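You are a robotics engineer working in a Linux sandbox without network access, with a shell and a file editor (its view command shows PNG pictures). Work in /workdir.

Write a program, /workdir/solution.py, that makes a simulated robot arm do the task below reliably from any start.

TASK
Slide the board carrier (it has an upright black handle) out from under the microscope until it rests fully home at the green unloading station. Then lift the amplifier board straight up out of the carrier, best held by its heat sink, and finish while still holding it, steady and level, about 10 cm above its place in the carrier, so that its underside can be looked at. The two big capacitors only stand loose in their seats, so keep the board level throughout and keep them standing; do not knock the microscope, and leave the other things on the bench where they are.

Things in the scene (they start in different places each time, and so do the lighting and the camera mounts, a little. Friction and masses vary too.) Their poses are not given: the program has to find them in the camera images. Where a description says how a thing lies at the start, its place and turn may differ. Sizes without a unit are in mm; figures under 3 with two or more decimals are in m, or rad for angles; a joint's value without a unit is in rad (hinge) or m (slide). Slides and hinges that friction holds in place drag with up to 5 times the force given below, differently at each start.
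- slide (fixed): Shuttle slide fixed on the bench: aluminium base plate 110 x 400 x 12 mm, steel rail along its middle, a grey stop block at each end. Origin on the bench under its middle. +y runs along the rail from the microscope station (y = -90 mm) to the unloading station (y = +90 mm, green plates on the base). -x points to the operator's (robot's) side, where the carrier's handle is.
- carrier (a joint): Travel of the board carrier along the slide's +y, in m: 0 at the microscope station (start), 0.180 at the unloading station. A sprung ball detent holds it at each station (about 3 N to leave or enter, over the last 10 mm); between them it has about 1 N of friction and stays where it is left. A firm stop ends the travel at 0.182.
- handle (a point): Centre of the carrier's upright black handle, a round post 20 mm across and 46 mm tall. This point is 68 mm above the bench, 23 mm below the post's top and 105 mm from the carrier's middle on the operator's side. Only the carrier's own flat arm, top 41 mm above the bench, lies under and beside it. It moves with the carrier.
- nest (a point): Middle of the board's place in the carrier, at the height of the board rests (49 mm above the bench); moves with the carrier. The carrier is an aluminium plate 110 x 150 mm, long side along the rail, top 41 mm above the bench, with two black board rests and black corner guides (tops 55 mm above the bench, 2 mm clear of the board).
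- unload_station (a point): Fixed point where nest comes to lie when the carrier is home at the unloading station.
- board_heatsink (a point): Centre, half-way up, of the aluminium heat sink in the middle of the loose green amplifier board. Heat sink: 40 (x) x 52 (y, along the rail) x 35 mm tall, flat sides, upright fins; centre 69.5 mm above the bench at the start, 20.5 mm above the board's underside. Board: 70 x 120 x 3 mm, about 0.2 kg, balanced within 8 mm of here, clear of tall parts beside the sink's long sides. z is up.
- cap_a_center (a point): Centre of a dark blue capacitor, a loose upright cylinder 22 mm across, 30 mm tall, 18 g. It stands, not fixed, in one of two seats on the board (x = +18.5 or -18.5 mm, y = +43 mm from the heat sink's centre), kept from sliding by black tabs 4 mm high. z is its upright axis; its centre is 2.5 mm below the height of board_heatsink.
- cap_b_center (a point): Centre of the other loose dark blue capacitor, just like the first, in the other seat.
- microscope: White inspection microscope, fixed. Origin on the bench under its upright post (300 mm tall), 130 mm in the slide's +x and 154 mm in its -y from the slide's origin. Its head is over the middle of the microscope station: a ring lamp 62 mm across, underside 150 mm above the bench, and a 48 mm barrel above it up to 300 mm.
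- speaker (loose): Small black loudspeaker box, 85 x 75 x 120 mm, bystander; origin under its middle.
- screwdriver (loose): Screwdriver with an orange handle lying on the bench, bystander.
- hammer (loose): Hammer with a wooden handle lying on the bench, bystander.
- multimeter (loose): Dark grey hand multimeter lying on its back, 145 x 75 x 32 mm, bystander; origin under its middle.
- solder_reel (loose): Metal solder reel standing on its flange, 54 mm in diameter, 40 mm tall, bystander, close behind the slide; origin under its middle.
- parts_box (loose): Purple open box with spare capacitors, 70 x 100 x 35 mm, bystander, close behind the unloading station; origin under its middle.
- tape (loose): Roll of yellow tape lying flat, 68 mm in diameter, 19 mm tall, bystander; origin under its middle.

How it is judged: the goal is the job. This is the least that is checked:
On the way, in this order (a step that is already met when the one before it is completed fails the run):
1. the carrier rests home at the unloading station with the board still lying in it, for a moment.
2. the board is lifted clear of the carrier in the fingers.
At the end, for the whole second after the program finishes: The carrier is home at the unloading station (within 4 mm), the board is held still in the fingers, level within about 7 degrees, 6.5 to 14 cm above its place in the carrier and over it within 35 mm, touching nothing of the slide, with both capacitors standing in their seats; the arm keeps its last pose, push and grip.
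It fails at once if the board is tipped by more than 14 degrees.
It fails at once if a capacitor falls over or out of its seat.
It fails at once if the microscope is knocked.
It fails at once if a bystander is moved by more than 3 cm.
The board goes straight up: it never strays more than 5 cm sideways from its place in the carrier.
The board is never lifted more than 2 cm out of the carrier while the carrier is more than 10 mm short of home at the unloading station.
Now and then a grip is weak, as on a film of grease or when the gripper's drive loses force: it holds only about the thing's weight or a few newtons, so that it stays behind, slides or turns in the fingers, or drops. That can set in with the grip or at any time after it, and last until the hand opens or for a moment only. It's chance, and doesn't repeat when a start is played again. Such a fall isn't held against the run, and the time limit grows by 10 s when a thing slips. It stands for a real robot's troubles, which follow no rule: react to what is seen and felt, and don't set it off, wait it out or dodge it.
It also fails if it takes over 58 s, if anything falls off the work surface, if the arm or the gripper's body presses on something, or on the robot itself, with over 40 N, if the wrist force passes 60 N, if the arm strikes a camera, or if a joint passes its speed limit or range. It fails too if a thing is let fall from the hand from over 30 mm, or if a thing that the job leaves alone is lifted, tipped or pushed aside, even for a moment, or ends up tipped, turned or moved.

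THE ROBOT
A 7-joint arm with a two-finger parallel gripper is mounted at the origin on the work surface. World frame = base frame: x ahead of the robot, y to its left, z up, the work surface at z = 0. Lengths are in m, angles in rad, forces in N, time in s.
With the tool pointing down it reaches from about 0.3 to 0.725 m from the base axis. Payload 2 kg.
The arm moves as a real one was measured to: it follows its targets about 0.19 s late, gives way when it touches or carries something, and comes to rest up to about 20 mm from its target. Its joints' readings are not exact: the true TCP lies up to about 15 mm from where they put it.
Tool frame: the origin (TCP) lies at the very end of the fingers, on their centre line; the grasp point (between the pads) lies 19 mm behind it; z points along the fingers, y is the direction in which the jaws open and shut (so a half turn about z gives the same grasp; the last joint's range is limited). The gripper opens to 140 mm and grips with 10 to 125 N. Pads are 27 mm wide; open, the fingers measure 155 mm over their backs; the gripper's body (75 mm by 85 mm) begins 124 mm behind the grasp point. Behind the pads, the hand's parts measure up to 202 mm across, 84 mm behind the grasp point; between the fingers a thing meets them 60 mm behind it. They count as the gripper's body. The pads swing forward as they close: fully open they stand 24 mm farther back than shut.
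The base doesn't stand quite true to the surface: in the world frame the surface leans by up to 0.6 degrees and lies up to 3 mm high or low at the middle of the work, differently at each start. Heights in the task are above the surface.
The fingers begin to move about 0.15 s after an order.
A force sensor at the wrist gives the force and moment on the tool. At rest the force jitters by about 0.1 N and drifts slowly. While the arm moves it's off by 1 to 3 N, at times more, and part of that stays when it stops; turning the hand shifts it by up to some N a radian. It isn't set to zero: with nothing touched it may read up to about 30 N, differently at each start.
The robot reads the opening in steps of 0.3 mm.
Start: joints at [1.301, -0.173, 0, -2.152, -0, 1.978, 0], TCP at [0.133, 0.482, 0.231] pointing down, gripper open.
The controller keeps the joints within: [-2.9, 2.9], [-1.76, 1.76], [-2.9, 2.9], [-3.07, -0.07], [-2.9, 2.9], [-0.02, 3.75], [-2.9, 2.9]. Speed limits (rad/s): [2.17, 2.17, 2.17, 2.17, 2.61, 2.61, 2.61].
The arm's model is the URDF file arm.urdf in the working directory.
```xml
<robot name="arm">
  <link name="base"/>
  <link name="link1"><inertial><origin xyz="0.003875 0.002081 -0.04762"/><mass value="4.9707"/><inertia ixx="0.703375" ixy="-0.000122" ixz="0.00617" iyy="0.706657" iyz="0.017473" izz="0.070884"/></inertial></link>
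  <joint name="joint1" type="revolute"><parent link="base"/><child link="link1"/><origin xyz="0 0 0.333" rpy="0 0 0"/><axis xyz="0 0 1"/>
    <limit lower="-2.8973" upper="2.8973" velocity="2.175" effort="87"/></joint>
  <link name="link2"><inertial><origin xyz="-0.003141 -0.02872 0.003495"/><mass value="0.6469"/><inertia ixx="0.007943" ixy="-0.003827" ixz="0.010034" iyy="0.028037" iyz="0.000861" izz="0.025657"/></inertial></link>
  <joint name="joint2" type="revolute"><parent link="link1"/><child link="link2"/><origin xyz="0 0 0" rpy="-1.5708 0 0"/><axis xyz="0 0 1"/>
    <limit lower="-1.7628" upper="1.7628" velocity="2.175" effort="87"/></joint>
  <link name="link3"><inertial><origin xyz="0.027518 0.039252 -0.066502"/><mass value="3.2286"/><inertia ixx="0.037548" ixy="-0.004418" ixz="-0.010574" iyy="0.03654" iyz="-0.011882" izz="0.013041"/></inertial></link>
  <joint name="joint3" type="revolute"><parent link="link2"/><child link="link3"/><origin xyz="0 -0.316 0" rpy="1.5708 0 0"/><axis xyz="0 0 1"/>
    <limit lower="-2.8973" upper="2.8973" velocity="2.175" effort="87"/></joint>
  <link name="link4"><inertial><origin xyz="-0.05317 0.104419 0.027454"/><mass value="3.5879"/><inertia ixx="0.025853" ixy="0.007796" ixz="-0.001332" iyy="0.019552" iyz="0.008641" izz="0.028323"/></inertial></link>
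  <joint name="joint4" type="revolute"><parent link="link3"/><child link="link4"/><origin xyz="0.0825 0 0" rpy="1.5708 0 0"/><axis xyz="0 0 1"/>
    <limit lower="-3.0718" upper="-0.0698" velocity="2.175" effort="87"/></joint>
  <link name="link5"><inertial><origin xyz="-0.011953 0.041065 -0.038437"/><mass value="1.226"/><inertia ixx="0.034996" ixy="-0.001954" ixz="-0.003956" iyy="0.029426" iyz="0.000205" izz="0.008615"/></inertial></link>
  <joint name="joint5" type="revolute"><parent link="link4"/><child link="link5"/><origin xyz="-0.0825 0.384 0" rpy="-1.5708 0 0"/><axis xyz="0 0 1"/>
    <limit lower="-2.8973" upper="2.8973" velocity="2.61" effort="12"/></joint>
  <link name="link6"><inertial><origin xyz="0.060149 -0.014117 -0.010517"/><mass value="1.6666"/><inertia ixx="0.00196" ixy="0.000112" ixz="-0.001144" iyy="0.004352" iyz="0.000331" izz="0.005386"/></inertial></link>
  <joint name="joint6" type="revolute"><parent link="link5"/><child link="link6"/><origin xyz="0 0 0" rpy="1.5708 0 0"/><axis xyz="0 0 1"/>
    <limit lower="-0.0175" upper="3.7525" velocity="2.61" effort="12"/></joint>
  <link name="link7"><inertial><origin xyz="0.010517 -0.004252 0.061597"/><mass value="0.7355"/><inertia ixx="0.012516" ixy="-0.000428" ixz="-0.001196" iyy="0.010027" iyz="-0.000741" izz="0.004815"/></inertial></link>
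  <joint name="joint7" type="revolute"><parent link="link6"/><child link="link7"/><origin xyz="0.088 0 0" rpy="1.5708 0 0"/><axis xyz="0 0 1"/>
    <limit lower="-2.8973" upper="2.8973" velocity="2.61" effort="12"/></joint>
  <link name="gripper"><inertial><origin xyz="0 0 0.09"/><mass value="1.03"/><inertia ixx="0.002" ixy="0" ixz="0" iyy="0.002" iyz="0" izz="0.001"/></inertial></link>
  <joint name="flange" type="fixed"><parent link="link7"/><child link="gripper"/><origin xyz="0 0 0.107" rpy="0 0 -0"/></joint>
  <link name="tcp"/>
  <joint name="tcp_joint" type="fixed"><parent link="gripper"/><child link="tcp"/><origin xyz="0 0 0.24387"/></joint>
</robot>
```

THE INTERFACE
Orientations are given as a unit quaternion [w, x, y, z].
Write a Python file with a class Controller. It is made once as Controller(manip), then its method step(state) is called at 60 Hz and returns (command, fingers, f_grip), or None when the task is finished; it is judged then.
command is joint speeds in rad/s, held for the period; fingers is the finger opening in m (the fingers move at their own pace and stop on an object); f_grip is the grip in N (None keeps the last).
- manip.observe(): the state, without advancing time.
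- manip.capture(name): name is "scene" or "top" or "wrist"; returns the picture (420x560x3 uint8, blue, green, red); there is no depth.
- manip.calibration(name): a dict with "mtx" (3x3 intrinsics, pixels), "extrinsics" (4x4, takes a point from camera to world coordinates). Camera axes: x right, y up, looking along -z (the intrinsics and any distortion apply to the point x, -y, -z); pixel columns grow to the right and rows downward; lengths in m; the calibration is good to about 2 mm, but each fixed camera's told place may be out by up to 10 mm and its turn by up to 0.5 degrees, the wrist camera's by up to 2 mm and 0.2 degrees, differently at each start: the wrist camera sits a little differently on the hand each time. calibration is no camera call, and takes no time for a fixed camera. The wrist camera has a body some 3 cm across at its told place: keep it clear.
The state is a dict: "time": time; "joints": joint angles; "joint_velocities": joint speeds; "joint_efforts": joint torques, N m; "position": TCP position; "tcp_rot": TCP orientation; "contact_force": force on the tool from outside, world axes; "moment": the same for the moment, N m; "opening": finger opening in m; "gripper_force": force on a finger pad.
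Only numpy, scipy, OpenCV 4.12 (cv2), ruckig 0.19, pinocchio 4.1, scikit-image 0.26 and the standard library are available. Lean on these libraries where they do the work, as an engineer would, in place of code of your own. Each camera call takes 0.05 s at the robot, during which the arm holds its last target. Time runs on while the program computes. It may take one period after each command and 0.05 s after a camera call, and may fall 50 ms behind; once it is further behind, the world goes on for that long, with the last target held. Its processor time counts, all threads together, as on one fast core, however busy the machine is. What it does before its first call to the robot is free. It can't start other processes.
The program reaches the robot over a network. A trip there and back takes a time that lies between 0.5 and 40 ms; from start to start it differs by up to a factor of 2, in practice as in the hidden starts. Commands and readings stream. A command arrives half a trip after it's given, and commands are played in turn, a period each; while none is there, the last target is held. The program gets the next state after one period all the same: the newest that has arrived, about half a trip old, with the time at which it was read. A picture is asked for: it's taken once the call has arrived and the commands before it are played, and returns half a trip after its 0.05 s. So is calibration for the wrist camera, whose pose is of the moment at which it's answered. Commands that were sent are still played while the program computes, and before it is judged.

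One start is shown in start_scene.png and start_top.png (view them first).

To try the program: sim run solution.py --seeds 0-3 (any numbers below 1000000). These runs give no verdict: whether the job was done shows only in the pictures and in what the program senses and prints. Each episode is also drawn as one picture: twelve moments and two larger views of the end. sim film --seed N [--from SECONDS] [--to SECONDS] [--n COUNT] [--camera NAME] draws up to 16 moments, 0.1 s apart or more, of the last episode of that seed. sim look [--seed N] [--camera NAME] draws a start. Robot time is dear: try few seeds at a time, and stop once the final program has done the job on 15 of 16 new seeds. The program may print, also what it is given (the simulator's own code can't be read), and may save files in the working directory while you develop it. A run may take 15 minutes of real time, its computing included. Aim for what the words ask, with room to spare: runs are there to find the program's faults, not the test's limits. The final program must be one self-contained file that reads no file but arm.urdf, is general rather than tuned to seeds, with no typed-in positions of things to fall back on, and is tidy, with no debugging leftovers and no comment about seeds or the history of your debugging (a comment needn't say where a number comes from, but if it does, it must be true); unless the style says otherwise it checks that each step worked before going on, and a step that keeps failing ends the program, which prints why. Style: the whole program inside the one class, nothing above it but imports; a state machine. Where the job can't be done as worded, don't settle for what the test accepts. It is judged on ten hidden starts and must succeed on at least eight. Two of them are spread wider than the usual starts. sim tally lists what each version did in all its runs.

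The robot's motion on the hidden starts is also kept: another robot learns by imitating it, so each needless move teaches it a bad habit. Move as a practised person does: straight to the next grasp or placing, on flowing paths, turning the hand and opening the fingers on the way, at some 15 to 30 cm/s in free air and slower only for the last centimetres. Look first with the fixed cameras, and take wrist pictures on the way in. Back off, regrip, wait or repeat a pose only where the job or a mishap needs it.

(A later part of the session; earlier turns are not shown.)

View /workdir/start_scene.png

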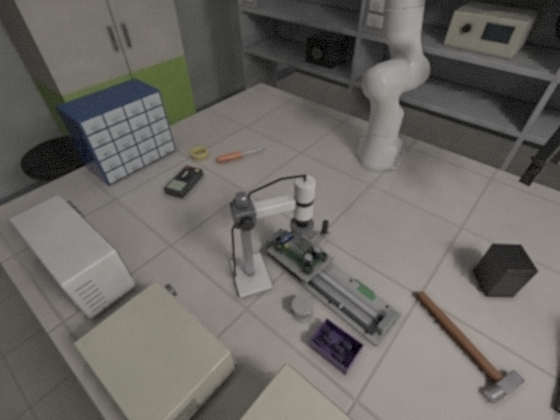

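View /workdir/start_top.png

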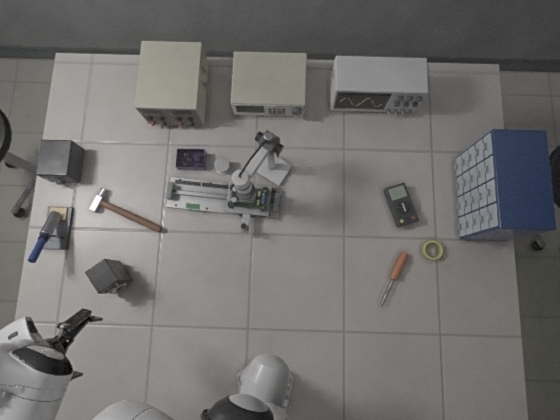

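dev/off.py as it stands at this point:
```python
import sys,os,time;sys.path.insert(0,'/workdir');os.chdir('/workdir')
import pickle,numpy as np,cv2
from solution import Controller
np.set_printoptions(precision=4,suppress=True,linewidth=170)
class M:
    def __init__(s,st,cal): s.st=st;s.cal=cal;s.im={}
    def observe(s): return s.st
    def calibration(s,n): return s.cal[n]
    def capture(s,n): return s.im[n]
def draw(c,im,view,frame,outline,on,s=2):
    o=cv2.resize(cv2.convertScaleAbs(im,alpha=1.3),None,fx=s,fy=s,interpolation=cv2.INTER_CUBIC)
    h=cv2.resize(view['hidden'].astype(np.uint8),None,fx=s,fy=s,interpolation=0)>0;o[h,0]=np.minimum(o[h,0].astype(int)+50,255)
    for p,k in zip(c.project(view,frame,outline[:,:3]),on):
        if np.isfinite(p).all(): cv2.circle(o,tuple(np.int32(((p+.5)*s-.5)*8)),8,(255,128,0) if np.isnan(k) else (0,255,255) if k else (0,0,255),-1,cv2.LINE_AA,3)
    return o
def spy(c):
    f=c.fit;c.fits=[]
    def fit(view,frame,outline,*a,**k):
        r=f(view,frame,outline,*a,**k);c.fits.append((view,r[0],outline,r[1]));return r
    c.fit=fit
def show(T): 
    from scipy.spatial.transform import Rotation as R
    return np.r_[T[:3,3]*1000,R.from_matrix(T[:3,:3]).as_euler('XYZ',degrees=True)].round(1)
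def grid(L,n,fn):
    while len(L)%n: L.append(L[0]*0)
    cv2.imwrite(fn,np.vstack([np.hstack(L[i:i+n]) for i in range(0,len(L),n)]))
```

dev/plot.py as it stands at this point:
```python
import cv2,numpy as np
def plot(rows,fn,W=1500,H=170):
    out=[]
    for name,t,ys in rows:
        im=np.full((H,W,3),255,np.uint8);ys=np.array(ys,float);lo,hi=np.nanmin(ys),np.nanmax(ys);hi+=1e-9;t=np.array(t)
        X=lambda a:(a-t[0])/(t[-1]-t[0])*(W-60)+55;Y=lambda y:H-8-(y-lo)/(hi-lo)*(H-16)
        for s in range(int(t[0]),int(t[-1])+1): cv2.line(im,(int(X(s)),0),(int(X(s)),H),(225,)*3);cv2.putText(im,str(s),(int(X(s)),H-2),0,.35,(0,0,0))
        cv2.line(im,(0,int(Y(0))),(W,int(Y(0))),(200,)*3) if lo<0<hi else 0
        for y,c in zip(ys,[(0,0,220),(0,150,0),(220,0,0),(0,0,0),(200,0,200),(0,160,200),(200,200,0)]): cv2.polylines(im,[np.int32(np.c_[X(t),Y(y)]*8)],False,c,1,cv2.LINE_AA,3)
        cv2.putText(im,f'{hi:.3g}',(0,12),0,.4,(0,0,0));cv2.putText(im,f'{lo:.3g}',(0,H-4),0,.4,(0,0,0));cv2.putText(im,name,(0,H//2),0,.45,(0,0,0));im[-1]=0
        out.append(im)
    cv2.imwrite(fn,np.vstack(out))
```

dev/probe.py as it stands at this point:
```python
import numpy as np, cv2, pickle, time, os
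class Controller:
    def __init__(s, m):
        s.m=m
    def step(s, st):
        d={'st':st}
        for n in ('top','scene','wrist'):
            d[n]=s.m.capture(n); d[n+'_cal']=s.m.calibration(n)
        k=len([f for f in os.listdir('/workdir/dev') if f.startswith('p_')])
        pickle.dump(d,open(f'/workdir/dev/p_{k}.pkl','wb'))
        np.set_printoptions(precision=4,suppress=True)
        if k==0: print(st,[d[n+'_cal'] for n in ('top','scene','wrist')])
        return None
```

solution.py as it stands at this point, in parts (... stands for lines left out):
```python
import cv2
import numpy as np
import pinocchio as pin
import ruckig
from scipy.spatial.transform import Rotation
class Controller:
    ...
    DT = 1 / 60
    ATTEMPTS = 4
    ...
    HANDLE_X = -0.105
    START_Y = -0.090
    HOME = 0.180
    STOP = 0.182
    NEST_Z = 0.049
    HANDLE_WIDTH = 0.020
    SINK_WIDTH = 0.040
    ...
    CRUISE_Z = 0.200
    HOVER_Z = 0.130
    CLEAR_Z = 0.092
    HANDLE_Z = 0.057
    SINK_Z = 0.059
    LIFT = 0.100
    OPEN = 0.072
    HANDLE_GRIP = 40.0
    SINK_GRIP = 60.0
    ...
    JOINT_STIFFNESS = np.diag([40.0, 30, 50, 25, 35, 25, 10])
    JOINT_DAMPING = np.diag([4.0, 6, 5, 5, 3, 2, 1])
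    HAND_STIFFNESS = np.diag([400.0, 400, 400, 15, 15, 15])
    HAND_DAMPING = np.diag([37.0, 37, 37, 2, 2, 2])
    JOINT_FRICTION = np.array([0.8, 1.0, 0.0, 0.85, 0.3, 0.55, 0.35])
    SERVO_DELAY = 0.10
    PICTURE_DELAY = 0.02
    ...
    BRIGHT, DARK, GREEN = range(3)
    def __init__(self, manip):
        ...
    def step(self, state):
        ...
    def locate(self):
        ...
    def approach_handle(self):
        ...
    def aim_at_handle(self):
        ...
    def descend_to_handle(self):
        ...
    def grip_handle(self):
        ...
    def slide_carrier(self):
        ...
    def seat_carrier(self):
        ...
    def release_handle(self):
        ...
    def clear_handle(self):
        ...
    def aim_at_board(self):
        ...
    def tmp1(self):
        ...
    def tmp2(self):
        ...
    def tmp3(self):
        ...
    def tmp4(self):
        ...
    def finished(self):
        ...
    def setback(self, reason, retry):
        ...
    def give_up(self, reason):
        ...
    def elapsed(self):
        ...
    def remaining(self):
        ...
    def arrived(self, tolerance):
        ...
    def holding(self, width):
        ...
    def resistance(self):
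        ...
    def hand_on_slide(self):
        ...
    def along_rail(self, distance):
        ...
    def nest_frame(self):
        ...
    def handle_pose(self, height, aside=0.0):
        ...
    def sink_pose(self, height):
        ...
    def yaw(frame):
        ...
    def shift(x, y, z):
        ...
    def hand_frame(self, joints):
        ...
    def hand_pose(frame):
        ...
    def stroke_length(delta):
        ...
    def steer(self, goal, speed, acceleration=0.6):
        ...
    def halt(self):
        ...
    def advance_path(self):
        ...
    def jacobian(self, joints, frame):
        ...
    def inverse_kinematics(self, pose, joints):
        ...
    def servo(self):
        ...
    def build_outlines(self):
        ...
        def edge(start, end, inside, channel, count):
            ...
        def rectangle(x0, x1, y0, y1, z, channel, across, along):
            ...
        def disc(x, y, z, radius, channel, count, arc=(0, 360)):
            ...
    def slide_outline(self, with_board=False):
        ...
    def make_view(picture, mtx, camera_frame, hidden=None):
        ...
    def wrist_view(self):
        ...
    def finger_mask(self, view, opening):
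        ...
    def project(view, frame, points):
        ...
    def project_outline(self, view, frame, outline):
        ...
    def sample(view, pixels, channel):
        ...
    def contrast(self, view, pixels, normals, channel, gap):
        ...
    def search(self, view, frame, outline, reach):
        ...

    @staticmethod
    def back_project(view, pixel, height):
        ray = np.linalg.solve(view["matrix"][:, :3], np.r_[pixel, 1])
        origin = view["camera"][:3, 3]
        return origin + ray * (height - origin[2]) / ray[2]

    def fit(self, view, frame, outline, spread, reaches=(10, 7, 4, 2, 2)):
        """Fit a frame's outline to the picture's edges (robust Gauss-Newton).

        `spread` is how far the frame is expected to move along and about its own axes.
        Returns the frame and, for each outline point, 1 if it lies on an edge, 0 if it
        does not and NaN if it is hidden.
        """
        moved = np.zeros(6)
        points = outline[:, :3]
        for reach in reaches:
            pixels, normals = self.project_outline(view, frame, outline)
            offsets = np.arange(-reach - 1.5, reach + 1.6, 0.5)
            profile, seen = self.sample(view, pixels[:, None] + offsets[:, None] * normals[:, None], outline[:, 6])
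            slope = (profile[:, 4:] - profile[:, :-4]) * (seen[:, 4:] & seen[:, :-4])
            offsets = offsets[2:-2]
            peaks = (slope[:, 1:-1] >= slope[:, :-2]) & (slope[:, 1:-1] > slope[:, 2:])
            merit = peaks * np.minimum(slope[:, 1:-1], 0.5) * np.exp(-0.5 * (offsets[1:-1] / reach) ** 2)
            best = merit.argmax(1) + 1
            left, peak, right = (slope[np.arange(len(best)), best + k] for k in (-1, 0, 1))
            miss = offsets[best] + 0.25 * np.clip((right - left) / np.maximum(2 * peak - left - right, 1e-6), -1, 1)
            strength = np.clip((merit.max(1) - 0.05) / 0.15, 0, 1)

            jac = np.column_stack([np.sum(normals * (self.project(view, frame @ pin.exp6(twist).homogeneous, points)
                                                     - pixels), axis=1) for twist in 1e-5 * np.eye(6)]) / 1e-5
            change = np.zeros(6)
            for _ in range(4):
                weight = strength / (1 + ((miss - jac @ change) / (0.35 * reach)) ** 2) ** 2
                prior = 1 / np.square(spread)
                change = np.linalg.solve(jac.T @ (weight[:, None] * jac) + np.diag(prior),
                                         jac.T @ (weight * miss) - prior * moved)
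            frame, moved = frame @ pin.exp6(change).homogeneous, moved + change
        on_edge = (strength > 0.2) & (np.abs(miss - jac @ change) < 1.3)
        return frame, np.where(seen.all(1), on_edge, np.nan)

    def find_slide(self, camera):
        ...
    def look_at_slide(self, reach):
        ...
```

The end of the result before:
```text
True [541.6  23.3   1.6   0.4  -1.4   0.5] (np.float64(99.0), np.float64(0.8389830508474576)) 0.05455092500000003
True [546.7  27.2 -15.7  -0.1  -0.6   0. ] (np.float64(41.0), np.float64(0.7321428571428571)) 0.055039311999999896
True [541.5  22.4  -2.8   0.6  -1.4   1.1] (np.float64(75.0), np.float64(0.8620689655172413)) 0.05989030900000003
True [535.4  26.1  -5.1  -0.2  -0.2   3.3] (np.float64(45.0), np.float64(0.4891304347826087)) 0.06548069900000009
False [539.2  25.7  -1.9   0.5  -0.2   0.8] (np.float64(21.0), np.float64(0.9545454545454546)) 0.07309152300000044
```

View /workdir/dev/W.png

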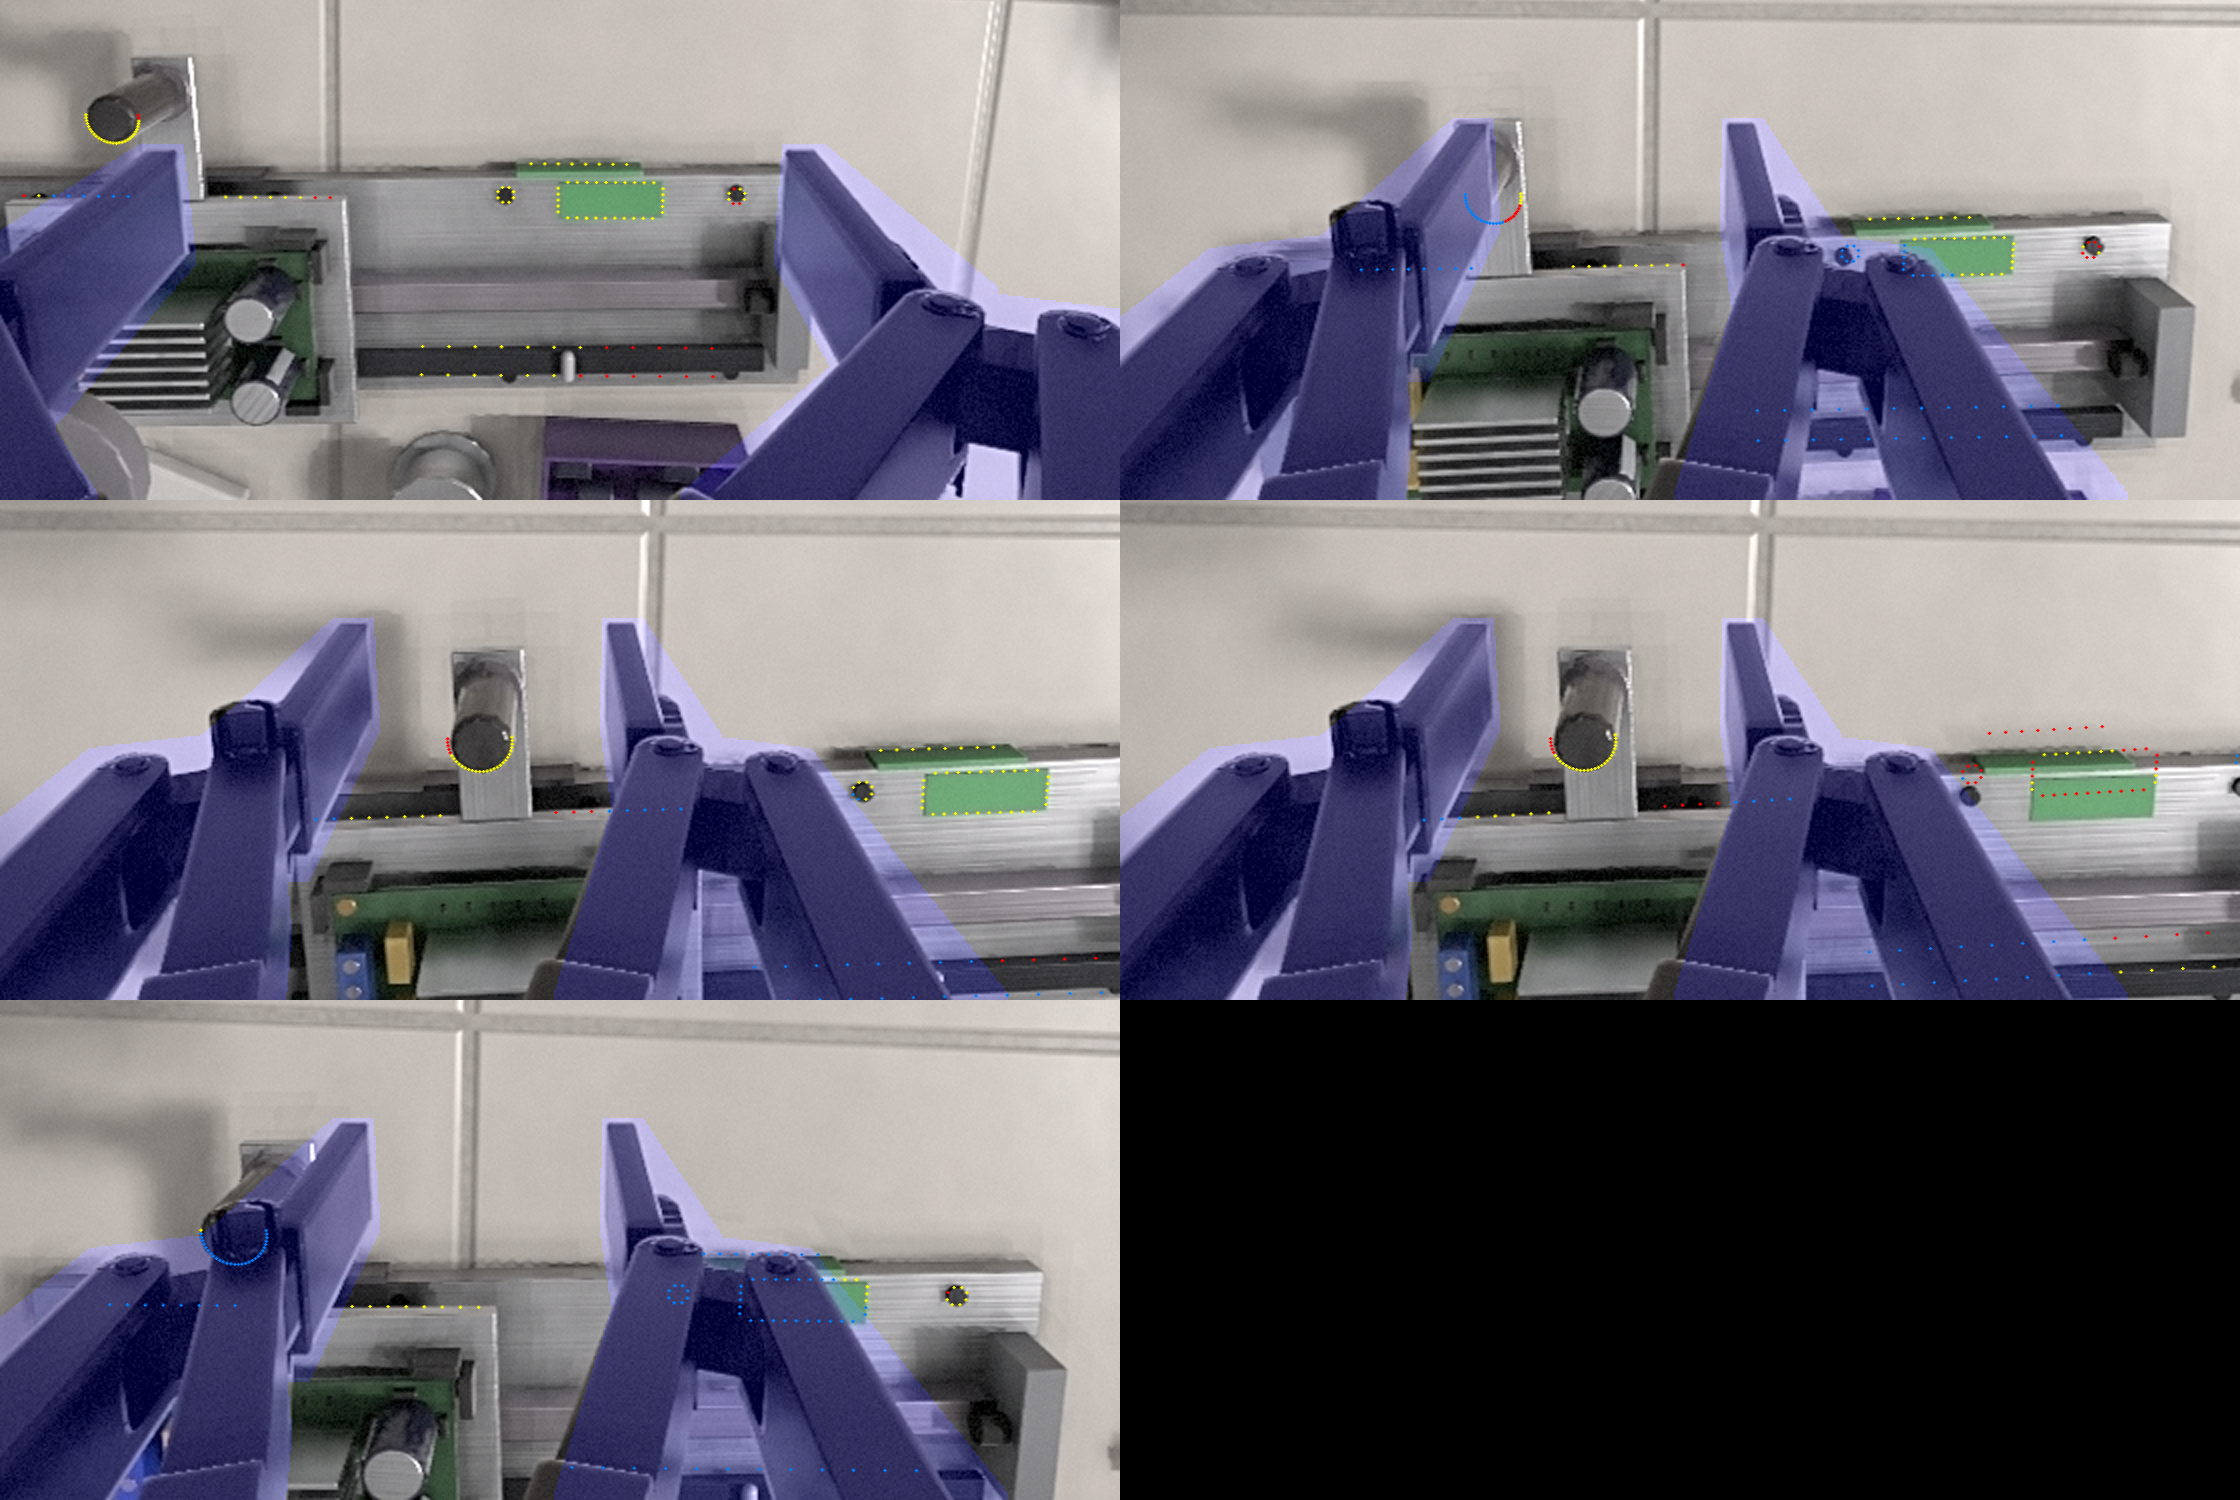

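```bash
cd /workdir; sed -i 's/reaches=(10, 7, 4, 2, 2)/reaches=(7, 5, 3, 2, 2)/' solution.py
cat > dev/tail.py <<'E'

_Base = Controller
import pickle as _pk, os as _os, time as _tm
class _Spy:
    def __init__(s,m,c): s.m=m; s.c=c
    def observe(s): return s.m.observe()
    def calibration(s,n):
        r=s.m.calibration(n); s.c._cal[n]=r; return r
    def capture(s,n):
        im=s.m.capture(n); s.c._pics.append(dict(name=n,im=im,st=s.c.obs,o=s.m.observe(),state=s.c.state.__name__,fits=[],slide=s.c.slide,travel=s.c.travel,board=getattr(s.c,'board',None))); return im
class Controller(_Base):
    def __init__(s,m):
        s._log=[]; s._pics=[]; s._cal={}
        super().__init__(_Spy(m,s))
    def fit(s,view,frame,outline,*a,**k):
        r=super().fit(view,frame,outline,*a,**k); s._pics[-1]['fits'].append((frame,r[0],outline,r[1])); s._pics[-1]['view']={k:v for k,v in view.items() if k!='channels'}; return r
    def step(s,st):
        n=s.state.__name__; t=_tm.process_time()
        r=super().step(st)
        if 'FAULT' in globals() and r is not None: r=FAULT(s,st,r)
        s._log.append(dict(st=st,state=n,ref=s.ref.copy(),q=s.q_ref,target=s.target,r=r,cpu=_tm.process_time()-t,f=s.force-s.force_zero,travel=s.travel,trim=s.trim))
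        if r is None:
            k=len([f for f in _os.listdir('/workdir/dev') if f.startswith('r_')])
            _pk.dump((s._log,s._pics,s._cal,s._seed if hasattr(s,'_seed') else None),open(f'/workdir/dev/r_{k}.pkl','wb')); print('log',k)
        return r
E
cat > dev/go.sh <<'E'
cd /workdir; cat solution.py dev/tail.py $2 > dev/logged.py; sim run dev/logged.py --seeds $1
E
cat > dev/a.py <<'E'
from off import *
from plot import plot
log,pics,cal,_=pickle.load(open(f'dev/r_{sys.argv[1]}.pkl','rb'))
g=lambda k:np.array([l['st'][k] for l in log]);h=lambda k:np.array([l[k] for l in log])
t=g('time');p=g('position');ref=h('ref');c=Controller(M(log[0]['st'],cal))
print([(l['state'],round(l['st']['time'],2)) for i,l in enumerate(log) if i==0 or l['state']!=log[i-1]['state']],t[-1])
print('cpu',np.median(h('cpu')),np.sort(h('cpu'))[-8:])
rd=np.array([np.interp(t-.1,t,ref[:,j]) for j in range(6)]).T
hp=np.array([c.hand_pose(c.hand_frame(q)) for q in g('joints')])
v=np.gradient(p,t,axis=0)
plot([('pos',t,(p-p[-1]).T),('vel',t,list(v.T)+[np.linalg.norm(v,axis=1)]),('err mm',t,(p-rd[:,:3]).T*1000),('ang',t,np.degrees(hp-rd)[:,3:].T),('F',t,h('f').T),('cmd',t,np.array([l['r'][0] if l['r'] else np.zeros(7) for l in log]).T),('trim',t,h('trim').T),('op/gf',t,[g('opening')*1000,g('gripper_force')])],'dev/P.png')
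L=[]
for k in pics:
    if k['name']!='wrist': continue
    im=cv2.resize(cv2.convertScaleAbs(k['im'],alpha=1.3),None,fx=1.5,fy=1.5,interpolation=cv2.INTER_CUBIC)
    if k['fits']:
        o=np.vstack([f[2] for f in k['fits'][-1:]]);f=k['fits'][-1];im=draw(c,k['im'],k['view'],f[1],f[2],f[3],1.5)
        print(k['state'],round(k['st']['time'],2),show(f[1]),np.nansum(f[3]),np.nanmean(f[3]).round(2),'in hand',show(np.linalg.inv(k['view']['hand'])@f[1]))
    L.append(im[100:])
grid(L,3,'dev/W.png')
E
bash dev/go.sh 3; python dev/a.py 0
```

View /workdir/dev/W.png

View /workdir/dev/P.png

```text
seed 3: ran (15.18 s, 0.08 s of it while the program computed)
  peaks (forces smoothed over 0.04 s; joint_speed as a share of its limit): {'wrist_N': 14.93, 'joint_speed': 0.69}
  printed:
    log 0
seed 3 drawn, picture: /workdir/pics/film_6_3.png
1 run
[('locate', 0.01), ('approach_handle', 0.17), ('aim_at_handle', 1.97), ('descend_to_handle', 2.82), ('grip_handle', 3.83), ('slide_carrier', 4.23), ('seat_carrier', 5.85), ('release_handle', 6.75), ('clear_handle', 6.98), ('aim_at_board', 7.47), ('tmp1', 8.62), ('tmp2', 9.89), ('tmp3', 11.16), ('tmp4', 12.03)] 13.8083
cpu 0.0 [0.0325 0.0328 0.033  0.0333 0.0358 0.0754 0.0873 0.3244]
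approach_handle 1.88 [544.2  24.7   5.4   0.5  -0.1   1.8] 70.0 0.97 in hand [ 162.8  200.5  203.1 -179.6   -0.5  -26.2]
aim_at_handle 2.73 [542.3  22.1  -3.4   0.4  -1.7   0.9] 86.0 0.86 in hand [ 117.2  -78.8  149.2 -179.5   -1.8   -2.6]
```

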